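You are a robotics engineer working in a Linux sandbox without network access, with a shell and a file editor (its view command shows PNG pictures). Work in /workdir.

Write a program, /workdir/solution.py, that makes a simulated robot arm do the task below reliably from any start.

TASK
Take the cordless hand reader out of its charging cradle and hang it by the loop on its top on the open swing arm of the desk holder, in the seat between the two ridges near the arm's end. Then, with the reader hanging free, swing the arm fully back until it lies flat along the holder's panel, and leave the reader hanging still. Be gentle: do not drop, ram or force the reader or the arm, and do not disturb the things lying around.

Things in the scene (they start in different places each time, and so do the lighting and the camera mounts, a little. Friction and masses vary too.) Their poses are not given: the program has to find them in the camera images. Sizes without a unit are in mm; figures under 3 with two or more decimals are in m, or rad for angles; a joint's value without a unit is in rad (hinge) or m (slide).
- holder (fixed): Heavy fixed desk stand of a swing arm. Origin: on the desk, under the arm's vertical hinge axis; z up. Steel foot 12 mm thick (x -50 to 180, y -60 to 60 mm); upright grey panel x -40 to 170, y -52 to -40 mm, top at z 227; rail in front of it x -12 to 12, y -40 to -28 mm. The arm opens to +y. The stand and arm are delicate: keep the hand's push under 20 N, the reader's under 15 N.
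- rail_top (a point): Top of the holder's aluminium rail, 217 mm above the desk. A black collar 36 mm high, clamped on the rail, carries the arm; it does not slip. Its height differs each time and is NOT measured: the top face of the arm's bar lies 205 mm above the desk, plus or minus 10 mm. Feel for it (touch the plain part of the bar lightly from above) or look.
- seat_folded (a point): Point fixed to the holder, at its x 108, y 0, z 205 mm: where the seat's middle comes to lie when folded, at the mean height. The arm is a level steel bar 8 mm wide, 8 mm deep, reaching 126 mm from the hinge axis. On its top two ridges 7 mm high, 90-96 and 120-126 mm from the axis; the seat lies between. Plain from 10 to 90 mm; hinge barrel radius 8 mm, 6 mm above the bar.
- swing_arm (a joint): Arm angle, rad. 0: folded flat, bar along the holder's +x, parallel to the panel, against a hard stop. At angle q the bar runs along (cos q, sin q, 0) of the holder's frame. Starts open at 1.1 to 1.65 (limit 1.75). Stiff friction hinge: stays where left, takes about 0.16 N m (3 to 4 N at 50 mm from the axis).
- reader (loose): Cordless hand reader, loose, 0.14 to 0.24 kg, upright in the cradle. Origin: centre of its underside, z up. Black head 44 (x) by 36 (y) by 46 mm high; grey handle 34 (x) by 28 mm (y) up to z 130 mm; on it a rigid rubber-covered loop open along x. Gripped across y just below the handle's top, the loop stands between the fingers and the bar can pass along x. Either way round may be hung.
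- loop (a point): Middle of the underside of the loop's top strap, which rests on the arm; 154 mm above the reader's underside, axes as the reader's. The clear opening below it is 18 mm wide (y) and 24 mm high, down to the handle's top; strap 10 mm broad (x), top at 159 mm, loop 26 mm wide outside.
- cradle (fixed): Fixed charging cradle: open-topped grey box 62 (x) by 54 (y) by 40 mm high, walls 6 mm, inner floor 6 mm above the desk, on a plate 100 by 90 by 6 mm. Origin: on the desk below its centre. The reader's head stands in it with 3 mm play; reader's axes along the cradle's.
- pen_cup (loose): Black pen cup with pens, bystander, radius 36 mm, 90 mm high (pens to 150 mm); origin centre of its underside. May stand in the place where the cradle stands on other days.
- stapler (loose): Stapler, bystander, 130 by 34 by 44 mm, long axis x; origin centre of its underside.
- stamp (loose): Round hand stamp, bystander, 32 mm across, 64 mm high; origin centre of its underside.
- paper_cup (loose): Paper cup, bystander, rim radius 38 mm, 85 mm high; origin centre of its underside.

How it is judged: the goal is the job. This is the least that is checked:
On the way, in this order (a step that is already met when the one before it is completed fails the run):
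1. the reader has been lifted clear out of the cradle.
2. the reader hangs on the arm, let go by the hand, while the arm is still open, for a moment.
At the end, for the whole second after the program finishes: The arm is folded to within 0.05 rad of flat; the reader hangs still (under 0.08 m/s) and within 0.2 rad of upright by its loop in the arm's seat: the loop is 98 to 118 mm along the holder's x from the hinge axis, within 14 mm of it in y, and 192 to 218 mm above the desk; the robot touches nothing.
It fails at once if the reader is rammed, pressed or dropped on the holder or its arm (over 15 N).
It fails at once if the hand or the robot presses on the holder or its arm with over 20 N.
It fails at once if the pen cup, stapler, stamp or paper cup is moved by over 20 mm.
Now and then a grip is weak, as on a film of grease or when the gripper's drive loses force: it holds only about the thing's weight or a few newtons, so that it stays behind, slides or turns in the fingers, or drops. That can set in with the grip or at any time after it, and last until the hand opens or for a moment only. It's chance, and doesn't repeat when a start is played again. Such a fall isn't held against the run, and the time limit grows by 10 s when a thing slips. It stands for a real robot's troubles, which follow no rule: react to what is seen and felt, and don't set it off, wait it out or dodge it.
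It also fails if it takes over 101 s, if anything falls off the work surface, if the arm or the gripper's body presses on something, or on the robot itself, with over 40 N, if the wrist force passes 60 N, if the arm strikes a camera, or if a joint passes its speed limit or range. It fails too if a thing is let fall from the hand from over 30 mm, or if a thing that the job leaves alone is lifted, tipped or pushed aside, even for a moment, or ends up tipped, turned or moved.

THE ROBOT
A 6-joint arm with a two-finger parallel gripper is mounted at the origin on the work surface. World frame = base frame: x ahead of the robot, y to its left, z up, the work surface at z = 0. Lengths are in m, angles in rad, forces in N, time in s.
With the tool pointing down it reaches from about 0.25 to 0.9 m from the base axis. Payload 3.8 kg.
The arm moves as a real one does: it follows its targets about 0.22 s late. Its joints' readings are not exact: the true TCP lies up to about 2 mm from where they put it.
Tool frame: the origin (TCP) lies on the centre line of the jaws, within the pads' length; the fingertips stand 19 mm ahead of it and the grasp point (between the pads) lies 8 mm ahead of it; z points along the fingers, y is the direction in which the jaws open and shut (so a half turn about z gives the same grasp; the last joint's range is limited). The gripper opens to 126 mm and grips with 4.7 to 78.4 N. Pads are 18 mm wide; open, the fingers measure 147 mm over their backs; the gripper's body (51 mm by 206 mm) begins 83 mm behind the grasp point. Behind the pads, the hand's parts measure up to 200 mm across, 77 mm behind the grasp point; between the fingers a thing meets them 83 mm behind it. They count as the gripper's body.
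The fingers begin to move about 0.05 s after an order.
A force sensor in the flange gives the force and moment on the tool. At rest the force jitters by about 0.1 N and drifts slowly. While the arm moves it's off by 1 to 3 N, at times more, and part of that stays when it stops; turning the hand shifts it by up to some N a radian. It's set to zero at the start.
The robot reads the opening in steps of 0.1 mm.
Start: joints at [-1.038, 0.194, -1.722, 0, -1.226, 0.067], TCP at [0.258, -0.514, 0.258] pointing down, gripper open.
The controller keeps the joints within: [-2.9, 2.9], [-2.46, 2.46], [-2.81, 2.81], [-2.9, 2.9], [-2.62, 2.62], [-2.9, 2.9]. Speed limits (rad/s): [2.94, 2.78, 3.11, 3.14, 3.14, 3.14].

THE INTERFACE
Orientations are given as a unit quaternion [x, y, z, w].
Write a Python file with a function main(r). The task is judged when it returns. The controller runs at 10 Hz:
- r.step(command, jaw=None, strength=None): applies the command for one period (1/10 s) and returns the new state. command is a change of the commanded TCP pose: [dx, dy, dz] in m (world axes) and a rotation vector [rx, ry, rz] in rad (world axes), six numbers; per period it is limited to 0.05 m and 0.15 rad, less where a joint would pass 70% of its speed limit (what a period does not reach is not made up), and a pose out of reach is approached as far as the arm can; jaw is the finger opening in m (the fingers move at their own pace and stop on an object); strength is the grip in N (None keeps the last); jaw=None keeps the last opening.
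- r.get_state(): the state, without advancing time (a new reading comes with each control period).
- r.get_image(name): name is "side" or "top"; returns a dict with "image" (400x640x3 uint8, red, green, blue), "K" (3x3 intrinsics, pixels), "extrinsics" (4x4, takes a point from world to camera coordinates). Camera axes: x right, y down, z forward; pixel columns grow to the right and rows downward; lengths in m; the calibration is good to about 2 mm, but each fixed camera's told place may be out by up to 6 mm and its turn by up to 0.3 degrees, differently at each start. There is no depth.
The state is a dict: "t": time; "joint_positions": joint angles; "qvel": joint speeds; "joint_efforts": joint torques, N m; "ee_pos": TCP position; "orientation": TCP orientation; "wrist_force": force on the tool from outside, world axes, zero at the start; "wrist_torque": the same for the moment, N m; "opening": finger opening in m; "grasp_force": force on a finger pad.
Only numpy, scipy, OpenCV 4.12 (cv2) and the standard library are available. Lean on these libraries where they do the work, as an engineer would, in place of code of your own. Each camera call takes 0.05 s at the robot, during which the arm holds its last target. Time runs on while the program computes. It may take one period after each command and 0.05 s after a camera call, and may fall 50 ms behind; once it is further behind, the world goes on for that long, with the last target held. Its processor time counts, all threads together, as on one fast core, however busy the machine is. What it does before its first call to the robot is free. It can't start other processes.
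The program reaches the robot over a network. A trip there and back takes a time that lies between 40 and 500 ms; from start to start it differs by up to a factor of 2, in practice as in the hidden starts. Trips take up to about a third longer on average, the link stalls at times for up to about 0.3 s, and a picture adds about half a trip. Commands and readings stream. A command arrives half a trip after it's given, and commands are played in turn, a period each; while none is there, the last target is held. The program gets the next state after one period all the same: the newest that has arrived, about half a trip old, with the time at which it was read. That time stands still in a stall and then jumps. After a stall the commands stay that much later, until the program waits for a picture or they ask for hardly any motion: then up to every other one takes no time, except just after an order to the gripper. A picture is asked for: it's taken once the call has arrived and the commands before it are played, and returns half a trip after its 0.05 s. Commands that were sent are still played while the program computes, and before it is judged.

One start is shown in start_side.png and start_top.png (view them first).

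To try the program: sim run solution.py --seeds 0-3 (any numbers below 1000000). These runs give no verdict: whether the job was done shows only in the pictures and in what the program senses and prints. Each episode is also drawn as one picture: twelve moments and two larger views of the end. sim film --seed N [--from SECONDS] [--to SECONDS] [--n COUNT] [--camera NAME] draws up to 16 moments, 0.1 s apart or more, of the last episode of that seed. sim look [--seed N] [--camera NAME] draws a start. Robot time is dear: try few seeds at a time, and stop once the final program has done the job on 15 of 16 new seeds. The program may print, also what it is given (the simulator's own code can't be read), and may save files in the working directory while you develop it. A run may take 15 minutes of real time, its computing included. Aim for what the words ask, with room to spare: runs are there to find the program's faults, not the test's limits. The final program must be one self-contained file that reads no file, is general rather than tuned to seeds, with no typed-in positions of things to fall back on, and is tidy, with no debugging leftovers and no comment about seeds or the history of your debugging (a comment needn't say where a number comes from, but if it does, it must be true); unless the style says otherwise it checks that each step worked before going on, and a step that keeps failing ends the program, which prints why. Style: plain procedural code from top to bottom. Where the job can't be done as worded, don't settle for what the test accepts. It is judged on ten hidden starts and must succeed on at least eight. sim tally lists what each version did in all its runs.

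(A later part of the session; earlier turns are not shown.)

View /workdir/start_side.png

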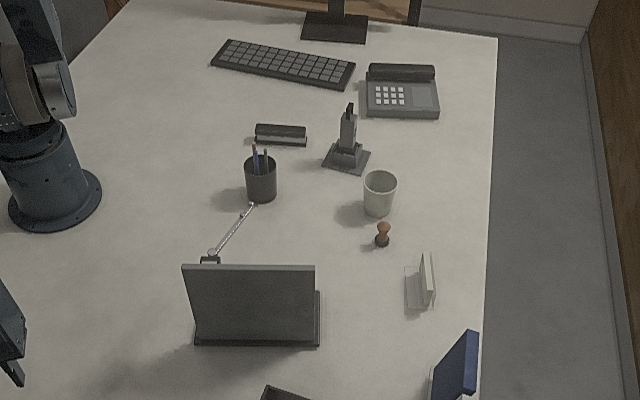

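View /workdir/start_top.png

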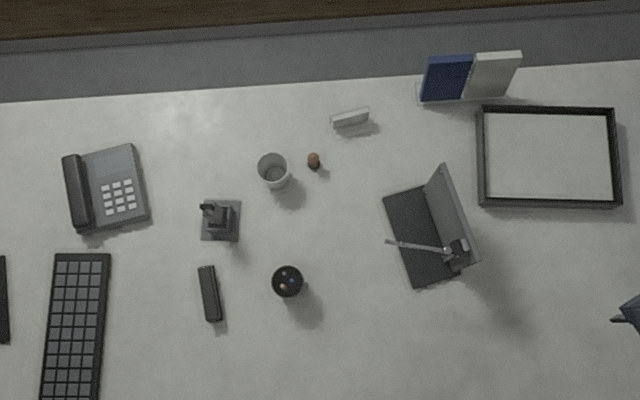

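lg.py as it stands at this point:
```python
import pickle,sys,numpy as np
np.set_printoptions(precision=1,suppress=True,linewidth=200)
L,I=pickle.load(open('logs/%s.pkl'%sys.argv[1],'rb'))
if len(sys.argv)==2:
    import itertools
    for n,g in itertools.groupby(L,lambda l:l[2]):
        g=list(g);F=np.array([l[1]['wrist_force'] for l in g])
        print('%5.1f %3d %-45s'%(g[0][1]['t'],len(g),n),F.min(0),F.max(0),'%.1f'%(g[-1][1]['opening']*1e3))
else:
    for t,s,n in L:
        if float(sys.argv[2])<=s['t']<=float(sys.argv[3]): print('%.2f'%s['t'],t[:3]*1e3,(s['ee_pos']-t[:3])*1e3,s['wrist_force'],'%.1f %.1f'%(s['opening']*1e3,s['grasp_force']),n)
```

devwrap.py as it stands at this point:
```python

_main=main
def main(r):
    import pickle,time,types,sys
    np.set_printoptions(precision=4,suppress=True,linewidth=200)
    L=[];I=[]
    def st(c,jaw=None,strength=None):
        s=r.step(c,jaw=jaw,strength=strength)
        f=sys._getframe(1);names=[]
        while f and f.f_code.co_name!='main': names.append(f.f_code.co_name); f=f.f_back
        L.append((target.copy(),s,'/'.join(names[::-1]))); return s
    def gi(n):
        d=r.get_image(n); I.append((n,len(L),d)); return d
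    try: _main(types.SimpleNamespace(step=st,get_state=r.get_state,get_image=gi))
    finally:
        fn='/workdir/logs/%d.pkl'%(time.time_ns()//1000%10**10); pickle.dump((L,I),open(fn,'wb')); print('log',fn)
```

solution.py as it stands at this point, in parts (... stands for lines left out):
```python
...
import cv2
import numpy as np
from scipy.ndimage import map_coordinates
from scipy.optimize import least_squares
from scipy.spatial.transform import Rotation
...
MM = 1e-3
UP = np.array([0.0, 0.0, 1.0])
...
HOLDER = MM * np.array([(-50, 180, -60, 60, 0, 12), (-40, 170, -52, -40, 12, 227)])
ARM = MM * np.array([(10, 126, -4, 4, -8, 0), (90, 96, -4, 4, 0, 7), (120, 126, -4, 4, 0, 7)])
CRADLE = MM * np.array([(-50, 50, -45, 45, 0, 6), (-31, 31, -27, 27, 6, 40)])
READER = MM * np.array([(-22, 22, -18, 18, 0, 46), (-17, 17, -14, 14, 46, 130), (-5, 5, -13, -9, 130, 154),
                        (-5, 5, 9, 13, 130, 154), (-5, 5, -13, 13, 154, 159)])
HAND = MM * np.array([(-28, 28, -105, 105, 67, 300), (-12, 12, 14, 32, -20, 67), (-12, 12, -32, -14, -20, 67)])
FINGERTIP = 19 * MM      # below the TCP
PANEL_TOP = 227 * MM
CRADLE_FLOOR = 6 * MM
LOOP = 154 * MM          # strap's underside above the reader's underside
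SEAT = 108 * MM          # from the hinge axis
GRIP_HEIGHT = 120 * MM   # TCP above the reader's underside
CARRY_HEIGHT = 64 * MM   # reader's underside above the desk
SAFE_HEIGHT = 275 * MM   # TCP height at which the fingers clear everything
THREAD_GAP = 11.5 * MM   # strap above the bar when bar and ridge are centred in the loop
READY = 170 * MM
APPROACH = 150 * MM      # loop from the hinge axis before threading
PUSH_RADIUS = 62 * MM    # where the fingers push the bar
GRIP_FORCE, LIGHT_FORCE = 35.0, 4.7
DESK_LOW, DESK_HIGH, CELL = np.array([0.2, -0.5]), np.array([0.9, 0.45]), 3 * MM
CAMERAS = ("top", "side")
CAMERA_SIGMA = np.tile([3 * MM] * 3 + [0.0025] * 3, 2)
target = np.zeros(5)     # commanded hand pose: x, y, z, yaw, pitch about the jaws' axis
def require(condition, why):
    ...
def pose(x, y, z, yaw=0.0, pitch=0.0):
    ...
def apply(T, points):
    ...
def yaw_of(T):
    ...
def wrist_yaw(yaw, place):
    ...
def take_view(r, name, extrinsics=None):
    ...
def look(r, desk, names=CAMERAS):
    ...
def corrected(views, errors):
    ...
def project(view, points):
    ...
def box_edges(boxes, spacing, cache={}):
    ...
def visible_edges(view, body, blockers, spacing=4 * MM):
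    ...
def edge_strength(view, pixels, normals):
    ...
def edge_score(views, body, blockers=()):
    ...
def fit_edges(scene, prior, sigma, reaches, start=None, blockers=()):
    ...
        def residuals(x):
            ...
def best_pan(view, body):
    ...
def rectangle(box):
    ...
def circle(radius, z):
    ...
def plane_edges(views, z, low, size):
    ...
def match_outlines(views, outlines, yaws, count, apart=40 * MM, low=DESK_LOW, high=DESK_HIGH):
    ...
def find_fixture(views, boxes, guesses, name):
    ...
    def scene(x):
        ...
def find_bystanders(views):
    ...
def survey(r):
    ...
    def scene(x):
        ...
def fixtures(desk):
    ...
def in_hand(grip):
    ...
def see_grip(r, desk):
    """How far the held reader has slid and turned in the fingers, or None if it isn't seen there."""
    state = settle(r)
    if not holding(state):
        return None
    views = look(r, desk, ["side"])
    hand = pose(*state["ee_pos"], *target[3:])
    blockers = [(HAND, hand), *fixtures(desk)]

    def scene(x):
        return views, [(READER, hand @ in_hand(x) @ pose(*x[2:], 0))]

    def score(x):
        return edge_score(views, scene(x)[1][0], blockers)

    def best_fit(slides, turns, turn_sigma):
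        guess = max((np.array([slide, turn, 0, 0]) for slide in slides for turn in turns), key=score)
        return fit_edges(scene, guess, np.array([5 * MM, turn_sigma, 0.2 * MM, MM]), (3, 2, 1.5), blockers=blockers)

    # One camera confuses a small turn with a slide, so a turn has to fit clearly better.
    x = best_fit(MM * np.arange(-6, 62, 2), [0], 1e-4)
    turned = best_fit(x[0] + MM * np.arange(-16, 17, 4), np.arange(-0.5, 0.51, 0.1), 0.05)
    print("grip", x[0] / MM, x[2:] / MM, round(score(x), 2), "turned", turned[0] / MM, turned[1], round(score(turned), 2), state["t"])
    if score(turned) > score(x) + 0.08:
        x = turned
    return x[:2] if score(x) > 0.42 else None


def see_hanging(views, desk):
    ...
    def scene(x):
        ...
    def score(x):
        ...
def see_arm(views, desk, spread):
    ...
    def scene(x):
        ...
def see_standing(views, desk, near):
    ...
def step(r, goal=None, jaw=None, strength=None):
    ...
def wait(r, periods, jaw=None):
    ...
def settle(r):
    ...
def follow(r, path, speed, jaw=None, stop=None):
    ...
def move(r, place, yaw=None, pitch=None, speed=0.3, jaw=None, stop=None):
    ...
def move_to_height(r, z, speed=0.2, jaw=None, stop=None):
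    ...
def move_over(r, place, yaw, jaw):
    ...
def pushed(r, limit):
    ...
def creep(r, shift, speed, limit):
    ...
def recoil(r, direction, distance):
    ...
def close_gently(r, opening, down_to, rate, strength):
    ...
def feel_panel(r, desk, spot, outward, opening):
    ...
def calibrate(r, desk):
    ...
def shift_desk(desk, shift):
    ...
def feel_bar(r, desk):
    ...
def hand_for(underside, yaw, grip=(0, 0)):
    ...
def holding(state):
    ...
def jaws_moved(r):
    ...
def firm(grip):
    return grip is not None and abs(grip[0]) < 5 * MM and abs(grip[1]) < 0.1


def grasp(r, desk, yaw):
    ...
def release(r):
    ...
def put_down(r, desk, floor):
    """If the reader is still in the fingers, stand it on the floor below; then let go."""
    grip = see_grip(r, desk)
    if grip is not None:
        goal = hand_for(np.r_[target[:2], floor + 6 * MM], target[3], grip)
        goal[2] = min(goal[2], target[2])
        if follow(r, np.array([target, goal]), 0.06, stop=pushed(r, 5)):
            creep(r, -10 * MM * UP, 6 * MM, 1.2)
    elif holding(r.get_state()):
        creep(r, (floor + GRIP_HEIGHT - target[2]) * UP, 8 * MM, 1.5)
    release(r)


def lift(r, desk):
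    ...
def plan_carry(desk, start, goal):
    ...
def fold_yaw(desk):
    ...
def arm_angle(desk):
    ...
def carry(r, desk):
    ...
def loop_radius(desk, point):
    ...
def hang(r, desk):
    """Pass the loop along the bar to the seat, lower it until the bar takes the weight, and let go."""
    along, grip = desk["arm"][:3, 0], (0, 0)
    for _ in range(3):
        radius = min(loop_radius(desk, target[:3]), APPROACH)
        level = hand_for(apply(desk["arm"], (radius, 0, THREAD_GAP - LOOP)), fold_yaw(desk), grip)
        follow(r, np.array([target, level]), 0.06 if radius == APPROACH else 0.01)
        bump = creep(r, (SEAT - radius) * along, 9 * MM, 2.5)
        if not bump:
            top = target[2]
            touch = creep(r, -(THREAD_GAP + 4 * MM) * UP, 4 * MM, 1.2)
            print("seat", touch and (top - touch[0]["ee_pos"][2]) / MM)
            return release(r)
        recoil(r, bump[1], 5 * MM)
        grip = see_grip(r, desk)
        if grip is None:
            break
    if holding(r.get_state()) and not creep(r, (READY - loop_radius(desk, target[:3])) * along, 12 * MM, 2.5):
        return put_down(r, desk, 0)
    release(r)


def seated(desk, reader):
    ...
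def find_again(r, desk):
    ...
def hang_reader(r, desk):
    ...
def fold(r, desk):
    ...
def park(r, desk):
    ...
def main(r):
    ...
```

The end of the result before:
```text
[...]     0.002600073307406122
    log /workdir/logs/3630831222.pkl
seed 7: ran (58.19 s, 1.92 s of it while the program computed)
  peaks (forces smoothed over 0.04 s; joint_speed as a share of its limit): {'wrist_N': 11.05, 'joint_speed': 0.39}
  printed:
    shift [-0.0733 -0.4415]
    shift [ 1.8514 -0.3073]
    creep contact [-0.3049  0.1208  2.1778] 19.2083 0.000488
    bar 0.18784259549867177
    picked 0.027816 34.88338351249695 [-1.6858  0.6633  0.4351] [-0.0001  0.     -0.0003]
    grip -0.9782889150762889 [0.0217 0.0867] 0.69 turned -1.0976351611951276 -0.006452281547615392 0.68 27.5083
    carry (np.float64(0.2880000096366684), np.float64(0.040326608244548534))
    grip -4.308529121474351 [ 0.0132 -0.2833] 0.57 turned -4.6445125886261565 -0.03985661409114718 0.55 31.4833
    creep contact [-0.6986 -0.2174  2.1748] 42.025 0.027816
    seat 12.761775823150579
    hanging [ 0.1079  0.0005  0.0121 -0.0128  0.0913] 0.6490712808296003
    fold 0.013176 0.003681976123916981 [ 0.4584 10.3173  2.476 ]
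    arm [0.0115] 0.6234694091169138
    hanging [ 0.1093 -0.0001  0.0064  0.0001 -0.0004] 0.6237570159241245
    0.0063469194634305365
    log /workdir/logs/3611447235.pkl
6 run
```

```bash
cd /workdir; cat > t5.py <<'E'
import pickle,sys,types,numpy as np,cv2,io,contextlib
import solution as S
from solution import *
np.set_printoptions(precision=2,suppress=True,linewidth=200)
def mk(gam):
    def take_view(r, name, extrinsics=None):
        shot = r.get_image(name)
        grey = cv2.GaussianBlur(128*(shot["image"].astype(np.float32).mean(axis=2)/128)**gam, (0, 0), 0.6)
        level = 32*gam * (cv2.GaussianBlur(grey, (0, 0), 4) + 20)
        return {"K": np.array(shot["K"]), "E": np.array(shot["extrinsics"]) if extrinsics is None else extrinsics,
            "log": np.log(grey + 20), "gx": cv2.Scharr(grey, -1, 1, 0) / level, "gy": cv2.Scharr(grey, -1, 0, 1) / level}
    return take_view
def bias(v,b,bl):
    _,px,n=visible_edges(v,b,bl); o=np.arange(-1.5,1.51,.1)
    P=px[:,None]+o[:,None]*n[:,None]
    g=sum(map_coordinates(v[k],P.T[::-1],order=3).T*n[:,i:i+1] for i,k in enumerate(('gx','gy')))
    k=np.abs(g).argmax(1); s=g[np.arange(len(g)),k]; ok=np.abs(s)>.08
    return np.mean((o[k]*np.sign(s))[ok])
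for gam in (1,1.6,2.2):
  S.take_view=mk(gam); print('gamma',gam)
  for f,truth in(('3559942666',1.9),('3565150884',-1),('3565383352',-.9),('3558831043',-.8),('3630831222',-1.3),('3611447235',-1.3),('3287491833',.6),('3289328345',.4)):
    L,I=pickle.load(open(f'logs/{f}.pkl','rb'))
    it=iter(I); r=types.SimpleNamespace(get_image=lambda n:next(it)[2])
    with contextlib.redirect_stdout(io.StringIO()):
        desk=survey(r)
        it=iter(I); V=look(r,desk); B=fixtures(desk)+[(READER,desk['reader'])]
        bs=np.array([bias(v,B[j],B) for v in V for j in (0,2,3)])
        P=[l[1] for i,l in enumerate(L[:-1]) if 'feel_panel/close_gently/wait' in l[2] and 'close_gently' not in L[i+1][2]]
        N=[];D=[]
        for s,(spot,o) in zip(P,(((.06,-.052),-np.pi/2),((-.04,-.04),5*np.pi/6))):
            a=yaw_of(desk['holder'])+o;n=np.array([np.cos(a),np.sin(a),0]);N.append(n[:2]);D.append((s['ee_pos']-apply(desk['holder'],np.r_[spot,.227]))@n+s['opening']/2)
        sh=np.linalg.solve(N,D);shift_desk(desk,sh)
        out=[]
        for n,k,d in I[2:]:
            if 'see_grip' not in L[k-1][2]: continue
            S.target[:]=L[k-1][0]; s=L[k-1][1]; S.settle=lambda r:s
            out.append(see_grip(types.SimpleNamespace(get_image=lambda n:d),desk)[0]*1e3-truth)
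    print(bs,sh*1e3,'h %.1f'%(desk['arm'][2,3]*1e3),np.array(out))
E
OMP_NUM_THREADS=1 python3 t5.py
```

```text
gamma 1
[-0.25 -0.06  0.1   0.03  0.01  0.08] [-5.48 -3.14] h 209.4 [-2.89  0.27]
[ 0.11  0.11  0.19 -0.25  0.04 -0.2 ] [-0.67 -1.35] h 204.8 [-3.84 -1.99]
[-0.12 -0.31  0.12 -0.02 -0.06  0.21] [ 3.06 -0.04] h 201.9 [-1.46 -0.12]
[-0.24 -0.17  0.45  0.18  0.19  0.02] [ 2.14 -1.93] h 202.8 [-0.24 -0.9 ]
[-0.25 -0.18  0.03 -0.06  0.07 -0.13] [ 1.24 -2.57] h 208.7 [-3.91 -1.66 -2.62 -3.31]
[-0.14  0.1   0.28 -0.06 -0.02  0.03] [ 1.78 -0.75] h 212.4 [ 0.32 -3.01]
[-0.04 -0.04  0.21 -0.05  0.15  0.01] [-0.81 -1.91] h 212.5 [0.12 0.31]
[-0.09 -0.16 -0.03 -0.14  0.06  0.02] [ 1.7  -4.44] h 204.5 [-1.93  1.16]
gamma 1.6
[-0.12  0.08  0.17  0.06 -0.04  0.12] [-5.58 -3.51] h 209.6 [-3.14 -0.34]
[ 0.27  0.17  0.25 -0.24  0.05 -0.16] [-0.56 -1.41] h 204.7 [-4.39 -2.02]
[-0.07 -0.18  0.17  0.02 -0.06  0.17] [3.18 0.14] h 202.0 [-1.34 -0.29]
[-0.14 -0.09  0.49  0.2   0.23  0.07] [ 1.94 -2.24] h 203.0 [-0.33 -2.45]
[-0.25 -0.16  0.1  -0.04  0.07 -0.17] [ 1.49 -2.62] h 208.8 [-4.22 -1.   -3.14 -3.21]
[-0.07  0.11  0.47 -0.05 -0.05  0.04] [ 2.02 -1.07] h 212.7 [ 0.4  -3.52]
[ 0.03 -0.01  0.34 -0.04  0.21  0.05] [-0.67 -1.81] h 212.5 [0.2  0.03]
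[-0.04 -0.08  0.07 -0.14  0.08  0.08] [ 1.87 -4.63] h 204.3 [-2.3   1.19]
gamma 2.2
[ 0.04  0.16  0.29 -0.02 -0.02  0.16] [-5.8  -3.38] h 209.4 [-3.02 -1.4 ]
[ 0.36  0.22  0.35 -0.21  0.03 -0.13] [-0.58 -1.34] h 204.7 [-4.46 -1.91]
[-0.04 -0.01  0.16  0.03 -0.04  0.2 ] [3.39 0.11] h 202.1 [-1.07  0.19]
[-0.04 -0.03  0.5   0.21  0.3   0.14] [ 1.94 -2.  ] h 202.8 [ 0.35 -1.99]
Traceback (most recent call last):
  File "/workdir/t5.py", line 37, in <module>
    out.append(see_grip(types.SimpleNamespace(get_image=lambda n:d),desk)[0]*1e3-truth)
               ~~~~~~~~~~~~~~~~~~~~~~~~~~~~~~~~~~~~~~~~~~~~~~~~~~~~~~~~~~^^^
TypeError: 'NoneType' object is not subscriptable
```

```bash
cd /workdir; python3 - <<'E'
s=open('solution.py').read()
s=s.replace("abs(grip[0]) < 5 * MM and","grip[0] < 4 * MM and")
s=s.replace('''    return x[:2] if score(x) > 0.42''','''    return (max(x[0], 0), x[1]) if score(x) > 0.42''').replace("floor + 6 * MM], target","floor + 9 * MM], target").replace("creep(r, -10 * MM * UP, 6 * MM, 1.2)","creep(r, -13 * MM * UP, 5 * MM, 1.2)")
s=s.replace('''        if grip is None:
            break
    if holding''','''        if grip is None:
            break
        if loop_radius(desk, bump[0]["ee_pos"]) < 137 * MM:     # the strap met the bar, so it hangs too low
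            grip = max(grip[0], slide + 4 * MM), grip[1]
    if holding''').replace("        radius = min(loop_radius(desk, target[:3]), APPROACH)\n","        radius, slide = min(loop_radius(desk, target[:3]), APPROACH), grip[0]\n")
open('solution.py','w').write(s)
s=open('devwrap.py').read()
s=s.replace('''        s=r.step(c,jaw=jaw,strength=strength)
''','').replace('''        L.append((target''','''        nm='/'.join(names[::-1])
        J=globals().get('INJ')
        if J:
            if J[0] in nm: C[0]+=1
            if C[0]>=J[1] and C[1]<=J[2]:
                C[1]+=1
                if jaw is None: jaw=(J[3] if len(J)>3 else .0285) if C[1]<=J[2] else 0
                print('inject',jaw,r.get_state()['t'])
        s=r.step(c,jaw=jaw,strength=strength)
        L.append((target''').replace("L=[];I=[]","L=[];I=[];C=[0,0]")
open('devwrap.py','w').write(s)
E
cat > inj.sh <<'E'
n=dev_$1; (cat solution.py; echo "$2"; cat devwrap.py) > $n.py; sim run $n.py --seeds $1 | grep -v -e shift -e '^    bar' -e '^1 run'
E
sh inj.sh 1 "INJ=('carry/follow',14,3)"; sh inj.sh 3 "INJ=('carry/follow',20,1)"; sh inj.sh 4 "INJ=('hang/creep/step',8,3)"
```

```text
seed 1: ran (39.67 s, 2.65 s of it while the program computed)
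  peaks (forces smoothed over 0.04 s; joint_speed as a share of its limit): {'wrist_N': 11.3, 'joint_speed': 0.4}
  printed:
    creep contact [-0.3669  0.4427  2.011 ] 21.8917 0.000488
    picked 0.027816 34.862927198410034 [ 1.4004  1.8575 -0.215 ] [-0.0001  0.     -0.0003]
    grip -2.8396560200326424 [-0.0149 -0.2807] 0.56 turned -2.8649569247275344 0.005626234985977458 0.55 29.4917
    carry (np.float64(0.11867160497439723), np.float64(0.056000000000000036))
    inject 0.0285 31.1333
    inject 0.0285 31.2333
    inject 0.0285 31.3333
    inject 0 31.4333
    The reader is not in the seat yet; looking for it.
    arm [0.004] 0.6070668089186216
    hanging [ 0.0891  0.0015  0.0143  0.0002 -0.1258] 0.20102399185795053
    standing [0.27, 0.34, 0.32, 0.38, 0.3, 0.21, 0.22, 0.15, 0.15]
    Stopped: the reader is neither standing nor hanging
    log /workdir/logs/3878984137.pkl
seed 1 drawn, picture: /workdir/pics/film_27_1.png
seed 3: ran (76.43 s, 2.12 s of it while the program computed)
  peaks (forces smoothed over 0.04 s; joint_speed as a share of its limit): {'wrist_N': 11.35, 'joint_speed': 0.32}
  printed:
    creep contact [-0.9627  0.6238  4.0686] 20.875 0.000488
    picked 0.027816 34.926931858062744 [-0.4077  0.6162 -0.7236] [-0.0001  0.     -0.0003]
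    grip -4.918066317335169 [0.004  0.1215] 0.63 turned -2.0760346975394164 -0.016154175071848232 0.6 29.5833
    carry (np.float64(0.3554410811700619), np.float64(0.03424412658598397))
    inject 0.0285 31.8
    inject 0 31.9083
    The reader is not in the seat yet; looking for it.
    arm [0.0016] 0.5742752991474855
    hanging [ 0.0982  0.      0.0056  0.0119 -0.0343] 0.13555073839423598
    standing [0.2, 0.71, 0.49, 0.28, 0.38, 0.44, 0.3, 0.28, 0.32]
    picked 0.027816 34.87262964248657 [-1.7024  0.1467 -0.4154] [-0.0001  0.0001 -0.0003]
    grip -4.923132968181962 [0.0433 0.0646] 0.71 turned -5.02943116444699 -0.007729080606714123 0.7 47.0833
    carry (np.float64(0.18720320092949988), np.float64(0.03129912077594313))
    grip -2.194090820203313 [ 0.0365 -0.6741] 0.6 turned 1.5507652983545295 -0.033926159721727134 0.58 50.275
    creep contact [-0.1133  1.2741  2.4037] 60.5333 0.027816
    seat 12.49723092435137
    hanging [0.1073 0.     0.0015 0.0082 0.0996] 0.6087303905879162
    fold 0.014274 0.0036830881474692 [ 1.4917 10.0823  0.9654]
    arm [0.006] 0.6181290821016661
    hanging [ 0.1083 -0.0009 -0.0021 -0.0091 -0.0165] 0.5968591366854558
    0.0009059180008428296
    log /workdir/logs/3945249483.pkl
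seed 3 drawn, picture: /workdir/pics/film_28_3.png
seed 4: ran (81.2 s, 2.77 s of it while the program computed)
  peaks (forces smoothed over 0.04 s; joint_speed as a share of its limit): {'wrist_N': 26.94, 'joint_speed': 0.38}
  printed:
    creep contact [-0.133   0.2927  2.0552] 19.375 0.000488
    picked 0.027938 34.52481508255005 [ 2.4176 -1.3477  0.1934] [-0.0001  0.     -0.0003]
    grip -2.1932010509504103 [-0.0145 -0.1021] 0.62 turned -2.06744717202586 0.002607793979355989 0.62 27.175
    carry (np.float64(0.16700747378783615), np.float64(0.05600000000000002))
    grip -2.1947669728757053 [-0.0128  0.2954] 0.53 turned 1.9046222974308264 -0.03363571215210867 0.51 30.3417
    inject 0.0285 32.6583
    inject 0.0285 32.7583
    inject 0.0285 32.8583
    inject 0 32.9583
    creep contact [0.4428 0.2849 1.6584] 33.1583 0.025986
    hanging [ 0.1166  0.0007  0.0082  0.0122 -0.0296] 0.30979013900337754
    The reader is not in the seat yet; looking for it.
    arm [-0.0001] 0.5359157951114908
    hanging [ 0.1117 -0.001  -0.0052  0.0197  0.032 ] 0.24633499544090517
    standing [0.22, 0.61, 0.45, 0.16, 0.15, 0.31, 0.25, 0.18, 0.17]
    picked 0.028059999999999998 34.43140999734169 [ 6.0017  7.5417 24.0048] [0.0035 0.0001 0.003 ]
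    grip 3.0725002868213664 [-0.023   0.6949] 0.51 turned 4.9800365557710755 -0.0141310227428979 0.5 48.0167
    carry (np.float64(0.023775113597725862), np.float64(0.03365780547370828))
    grip 2.435914497334429 [-0.0004  0.142 ] 0.52 turned 1.62421354924394 0.009784997510921104 0.5 49.4583
    creep contact [1.278  4.1776 0.5633] 53.5667 0.027816
    grip 5.597201736057772 [-0.0023  0.3079] 0.52 turned 9.656008313837829 -0.027563837541633482 0.54 55.2667
    creep contact [-0.0054 -0.1264  2.1789] 63.9667 0.027816
    seat 12.017439356625859
    hanging [ 0.1069 -0.0013  0.0091  0.0011  0.1366] 0.5948806239655814
    fold 0.014518 0.0036647188135353528 [7.2625 7.7314 0.6764]
    arm [0.0064] 0.6214963302967833
    hanging [ 0.1086 -0.0017  0.0063  0.0074  0.0027] 0.5680582041005099
    0.0010121330280632181
    log /workdir/logs/4012708515.pkl
seed 4 drawn, picture: /workdir/pics/film_29_4.png
```

```bash
cd /workdir; sim film --seed 1 --from 31.1 --to 32.6 --n 12; python3 lg.py 3878984137 30.8 32.5; python3 lg.py 4012708515 | tail -60; python3 lg.py 4012708515 32.5 34
```

View /workdir/pics/film_27_1.png

```text
picture: /workdir/pics/part_0_1.png
30.83 [485.9 101.3 184. ] [ 4.7 21.2  3.2] [ 1.4  2.8 -1.1] 27.8 34.9 hang_reader/carry/follow/step
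30.93 [485.2  95.4 184. ] [ 4.8 22.2  3.1] [ 1.9  3.2 -1.7] 27.8 34.9 hang_reader/carry/follow/step
31.03 [484.4  89.3 184. ] [ 4.8 23.   3.2] [ 1.2  3.7 -1.8] 27.8 34.9 hang_reader/carry/follow/step
31.13 [483.7  83.1 184. ] [ 4.8 23.6  3.2] [ 1.5  4.1 -1.9] 27.8 34.9 hang_reader/carry/follow/step
31.23 [482.9  76.8 184. ] [ 4.8 24.   3.2] [ 1.2  4.8 -1. ] 27.8 34.9 hang_reader/carry/follow/step
31.33 [482.1  70.5 184. ] [ 4.8 24.2  3.2] [1.  4.9 0.2] 28.3 0.0 hang_reader/carry/follow/step
31.43 [481.4  64.2 184. ] [ 5.  24.2  3.4] [1.  5.  0.8] 28.5 0.0 hang_reader/carry/follow/step
31.53 [480.6  58.1 184. ] [ 4.9 24.   3.4] [ 0.9  5.5 -0.2] 28.5 0.0 hang_reader/carry/follow/step
31.63 [479.9  52.2 184. ] [ 4.8 23.6  3.4] [ 1.2  5.7 -0.4] 23.7 0.0 hang_reader/carry/follow/step
31.73 [479.9  52.2 184. ] [ 4.  17.3  3.4] [-0.4  5.2  0.8] 5.6 0.0 hang_reader/carry/see_grip/settle/step
31.83 [479.9  52.2 184. ] [ 3.2 11.2  3.4] [0.1 6.  0.4] 0.7 0.0 hang_reader/carry/see_grip/settle/step
31.93 [479.9  52.2 184. ] [2.7 6.8 3.4] [-0.3  6.1  0.2] 0.5 0.0 hang_reader/carry/see_grip/settle/step
32.03 [479.9  52.2 184. ] [2.4 4.8 3.5] [-0.3  5.8  0.2] 0.5 0.0 hang_reader/carry/see_grip/settle/step
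32.13 [479.9  52.2 184. ] [1.5 3.4 2.7] [-0.5  5.8 -0. ] 0.5 0.0 hang_reader/carry/see_grip/settle/step
32.23 [479.9  52.2 184. ] [0.  2.  1.3] [-0.7  5.6  0.4] 0.5 0.0 hang_reader/carry/see_grip/settle/step
32.33 [479.9  52.2 184. ] [-0.1  1.   0.6] [-0.3  6.   0.4] 0.5 0.0 hang_reader/carry/see_grip/settle/step
32.43 [479.9  52.2 184. ] [-0.1  0.5  0.3] [-0.6  6.4  0.4] 0.5 0.0 hang_reader/carry/see_grip/settle/step
 16.6   5 feel_bar/creep/settle/step                    [ 1.4 -1.5 -0.2] [ 2.1 -0.9  0.3] 0.5
 17.1  24 feel_bar/creep/step                           [ 1.  -1.3  0.2] [ 2.1 -0.6  2.4] 0.5
 19.5   1 feel_bar/recoil/step                          [ 0.6 -0.5  4.6] [ 0.6 -0.5  4.6] 0.5
 19.6   6 hang_reader/lift/grasp/move_over/move_to_height/move/follow/step [-0.1 -1.3 -1.1] [3.6 0.2 7.4] 0.5
 20.2  15 hang_reader/lift/grasp/move_over/move/follow/step [ 1.4 -2.3 -0.7] [ 3.1 -0.4  0.9] 60.0
 21.7  17 hang_reader/lift/grasp/move_to_height/move/follow/step [ 2.4 -1.5 -0.3] [ 3.3 -0.3  1.2] 60.0
 23.4   6 hang_reader/lift/grasp/settle/step            [ 2.3 -1.2 -0.2] [ 3.  -1.   0.5] 60.0
 24.0   7 hang_reader/lift/grasp/close_gently/step      [ 2.2 -1.6  0.1] [ 2.6 -1.   0.6] 28.3
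 24.7   4 hang_reader/lift/grasp/close_gently/wait/step [ 2.5 -1.4  0.2] [ 2.6 -1.3  0.4] 28.3
 25.1   1 hang_reader/lift/grasp/step                   [ 2.7 -1.5  0.3] [ 2.7 -1.5  0.3] 28.3
 25.2   3 hang_reader/lift/grasp/wait/step              [ 2.3 -1.3  0.1] [ 2.5 -1.3  0.2] 27.9
 25.5  13 hang_reader/lift/move_to_height/move/follow/step [ 1.9 -1.3 -3.3] [ 4.3 -0.5  0.4] 27.9
 26.8   5 hang_reader/lift/see_grip/settle/step         [ 2.2 -0.8 -2.2] [ 2.8 -0.3 -1.9] 27.9
 27.7  19 hang_reader/carry/follow/step                 [ 2.3 -1.2 -3. ] [ 4.8  1.4 -0.9] 27.9
 29.6   8 hang_reader/carry/see_grip/settle/step        [ 4.2  0.6 -2.1] [ 5.   1.5 -1.3] 27.9
 30.8   8 hang_reader/hang/follow/step                  [ 4.3  0.8 -2.3] [ 5.1  1.9 -1.5] 27.9
 31.6   5 hang_reader/hang/creep/settle/step            [ 4.   0.6 -2.3] [ 4.6  1.2 -1.7] 27.9
 32.1  12 hang_reader/hang/creep/step                   [ 3.9  0.6 -2.5] [4.9 1.5 0.3] 26.0
 33.3   1 hang_reader/hang/recoil/step                  [4.3 1.8 1.5] [4.3 1.8 1.5] 7.9
 33.4   9 hang_reader/hang/see_grip/settle/step         [ 4.6  0.7 -0.3] [4.9 1.8 3. ] 0.5
 34.3   6 hang_reader/hang/release/wait/step            [ 4.6  0.9 -0.4] [ 4.7  1.1 -0.2] 59.0
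 34.9  11 hang_reader/hang/release/move_to_height/move/follow/step [ 4.3  0.5 -1.1] [4.8 1.3 0.1] 60.0
 36.0   6 hang_reader/settle/step                       [ 4.6  0.3 -0.7] [ 4.8  1.  -0.1] 60.0
 36.8  16 hang_reader/find_again/park/move_over/move/follow/step [ 3.8  0.5 -1. ] [5.6 2.1 0.4] 60.0
 38.4   6 hang_reader/find_again/settle/step            [ 4.   0.4 -0.8] [5.  1.5 0. ] 60.0
 39.7  16 hang_reader/lift/grasp/move_over/move/follow/step [ 3.5 -0.2 -0.7] [4.9 1.4 0.2] 60.0
 41.3  18 hang_reader/lift/grasp/move_to_height/move/follow/step [ 3.5  0.3 -0.2] [5.5 1.5 1. ] 60.0
 43.1  16 hang_reader/lift/grasp/settle/step            [4.8 2.1 2. ] [ 5.9  8.  26. ] 60.0
 44.7   7 hang_reader/lift/grasp/close_gently/step      [ 5.3  7.5 24.9] [ 6.2  8.1 26. ] 28.4
 45.4   4 hang_reader/lift/grasp/close_gently/wait/step [ 5.7  7.7 24.8] [ 5.9  8.  25.1] 28.4
 45.8   1 hang_reader/lift/grasp/step                   [ 5.6  8.1 25.1] [ 5.6  8.1 25.1] 28.4
 45.9   3 hang_reader/lift/grasp/wait/step              [ 5.7  7.4 23.9] [ 6.   7.5 24. ] 28.1
 46.2  14 hang_reader/lift/move_to_height/move/follow/step [ 3.9  0.6 -3.5] [11.5 13.7 24.1] 28.1
 47.6   5 hang_reader/lift/see_grip/settle/step         [ 4.6  0.9 -2.6] [ 5.   1.3 -2.1] 28.1
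 48.5   5 hang_reader/carry/follow/step                 [ 4.5 -0.  -2.7] [ 5.2  1.  -1.5] 27.8
 49.0   6 hang_reader/carry/see_grip/settle/step        [ 4.6  0.1 -2.2] [ 4.9  1.3 -1.5] 27.8
 49.9   8 hang_reader/hang/follow/step                  [ 4.8  0.6 -2.2] [ 5.3  1.5 -1.5] 27.8
 50.7   5 hang_reader/hang/creep/settle/step            [ 4.9  0.7 -2.8] [ 5.3  1.  -2.4] 27.8
 51.2  25 hang_reader/hang/creep/step                   [ 4.5  0.6 -2.6] [ 6.3  5.2 -1.4] 27.8
 53.7   1 hang_reader/hang/recoil/step                  [ 7.1  9.  -2.2] [ 7.1  9.  -2.2] 27.8
 53.8  16 hang_reader/hang/see_grip/settle/step         [ 6.7  8.7 -3. ] [ 7.2  9.2 -2.5] 27.8
 55.7  10 hang_reader/hang/follow/step                  [ 4.7  0.6 -2.9] [ 7.   9.  -1.7] 27.8
 56.7   5 hang_reader/hang/creep/settle/step            [ 4.6  0.3 -2.6] [ 5.3  0.7 -2.3] 27.8
 57.2  33 hang_reader/hang/creep/step                   [ 4.5  0.5 -2.4] [ 5.4  1.6 -1.5] 27.8
 60.5   2 hang_reader/hang/creep/settle/step            [ 4.5  1.1 -1.7] [ 4.6  1.1 -1.7] 27.8
 60.7  34 hang_reader/hang/creep/step                   [ 4.3  0.3 -2.4] [5.  1.4 0.6] 27.8
 64.1   6 hang_reader/hang/release/wait/step            [3.9 0.4 0. ] [5.  0.6 1.9] 59.0
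 64.7  13 hang_reader/hang/release/move_to_height/move/follow/step [ 4.1  0.4 -1.6] [5.  1.9 0.4] 60.0
 66.0   6 hang_reader/settle/step                       [ 4.7  0.7 -0.4] [5.2 1.6 0.1] 60.0
 66.8   5 fold/move_over/move/follow/step               [ 4.7  1.  -0.6] [5.3 1.1 0.1] 22.3
 67.3  15 fold/move_to_height/move/follow/step          [ 4.3  0.5 -0.6] [5.1 1.5 0.6] 22.0
 68.8   8 fold/move/follow/step                         [ 3.9  0.6 -0.1] [5.1 1.1 0.5] 22.0
 69.6  49 fold/follow/step                              [-0.2  0.3 -2.4] [4.6 3.6 0.6] 22.1
 74.5   3 fold/settle/step                              [4.4 1.3 0.4] [4.9 1.8 0.6] 22.1
 74.8   9 fold/close_gently/step                        [4.6 1.3 0.3] [7.  6.9 0.9] 14.6
 75.7   4 fold/close_gently/wait/step                   [7.3 7.7 0.6] [7.4 7.9 0.9] 14.5
 76.1   3 fold/wait/step                                [ 2.4 -1.5 -0.2] [7.4 8.  0.7] 24.9
 76.4  12 fold/move_to_height/move/follow/step          [ 1.6 -1.1 -1. ] [ 2.5 -0.4  0.4] 26.0
 77.6  12 park/move_over/move/follow/step               [ 1.8 -1.5 -0.9] [3.3 0.1 0.6] 26.0
 78.8   7 settle/step                                   [ 1.4 -1.4 -0.6] [ 2.6 -0.8  0.4] 26.0
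32.56 [560.2 -48.2 180.3] [ 1.   2.7 -0.3] [ 4.6  0.9 -2.3] 27.9 34.6 hang_reader/hang/creep/step
32.66 [559.9 -49.1 180.3] [ 1.   2.7 -0.3] [ 4.5  1.5 -2.3] 27.9 34.6 hang_reader/hang/creep/step
32.76 [559.5 -49.9 180.3] [ 1.   2.7 -0.3] [ 4.7  1.4 -1.8] 27.9 34.6 hang_reader/hang/creep/step
32.86 [559.2 -50.7 180.3] [ 1.   2.7 -0.3] [ 3.9  1.4 -2.1] 28.3 6.0 hang_reader/hang/creep/step
32.96 [558.9 -51.5 180.3] [ 1.1  2.3 -0.1] [4.2 0.6 0.3] 28.4 0.0 hang_reader/hang/creep/step
33.06 [558.5 -52.4 180.3] [1.2 2.4 0.1] [ 4.6  1.  -0.3] 28.5 0.0 hang_reader/hang/creep/step
33.16 [558.2 -53.2 180.3] [ 1.1  2.4 -0. ] [ 4.9  1.3 -0.1] 26.0 0.0 hang_reader/hang/creep/step
33.26 [559.5 -52.4 185. ] [-0.7  0.7 -4.9] [4.3 1.8 1.5] 7.9 0.9 hang_reader/hang/recoil/step
33.36 [559.5 -52.4 185. ] [-0.8 -0.1 -4.6] [4.6 1.8 3. ] 1.0 1.6 hang_reader/hang/see_grip/settle/step
33.46 [559.5 -52.4 185. ] [-0.8 -0.6 -4.2] [ 4.8  1.6 -0.3] 0.5 0.1 hang_reader/hang/see_grip/settle/step
33.56 [559.5 -52.4 185. ] [-0.6 -0.6 -3.5] [ 4.7  1.2 -0.2] 0.5 0.0 hang_reader/hang/see_grip/settle/step
33.66 [559.5 -52.4 185. ] [-1.1 -0.6 -3.1] [ 4.6  1.1 -0.1] 0.5 0.0 hang_reader/hang/see_grip/settle/step
33.76 [559.5 -52.4 185. ] [-1.8 -0.6 -2.7] [ 4.6  0.7 -0.2] 0.5 0.0 hang_reader/hang/see_grip/settle/step
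33.86 [559.5 -52.4 185. ] [-1.  -0.6 -1.7] [ 4.9  1.2 -0.1] 0.5 0.0 hang_reader/hang/see_grip/settle/step
33.96 [559.5 -52.4 185. ] [-0.3 -0.6 -0.9] [ 4.6  0.8 -0.2] 0.5 0.0 hang_reader/hang/see_grip/settle/step
```

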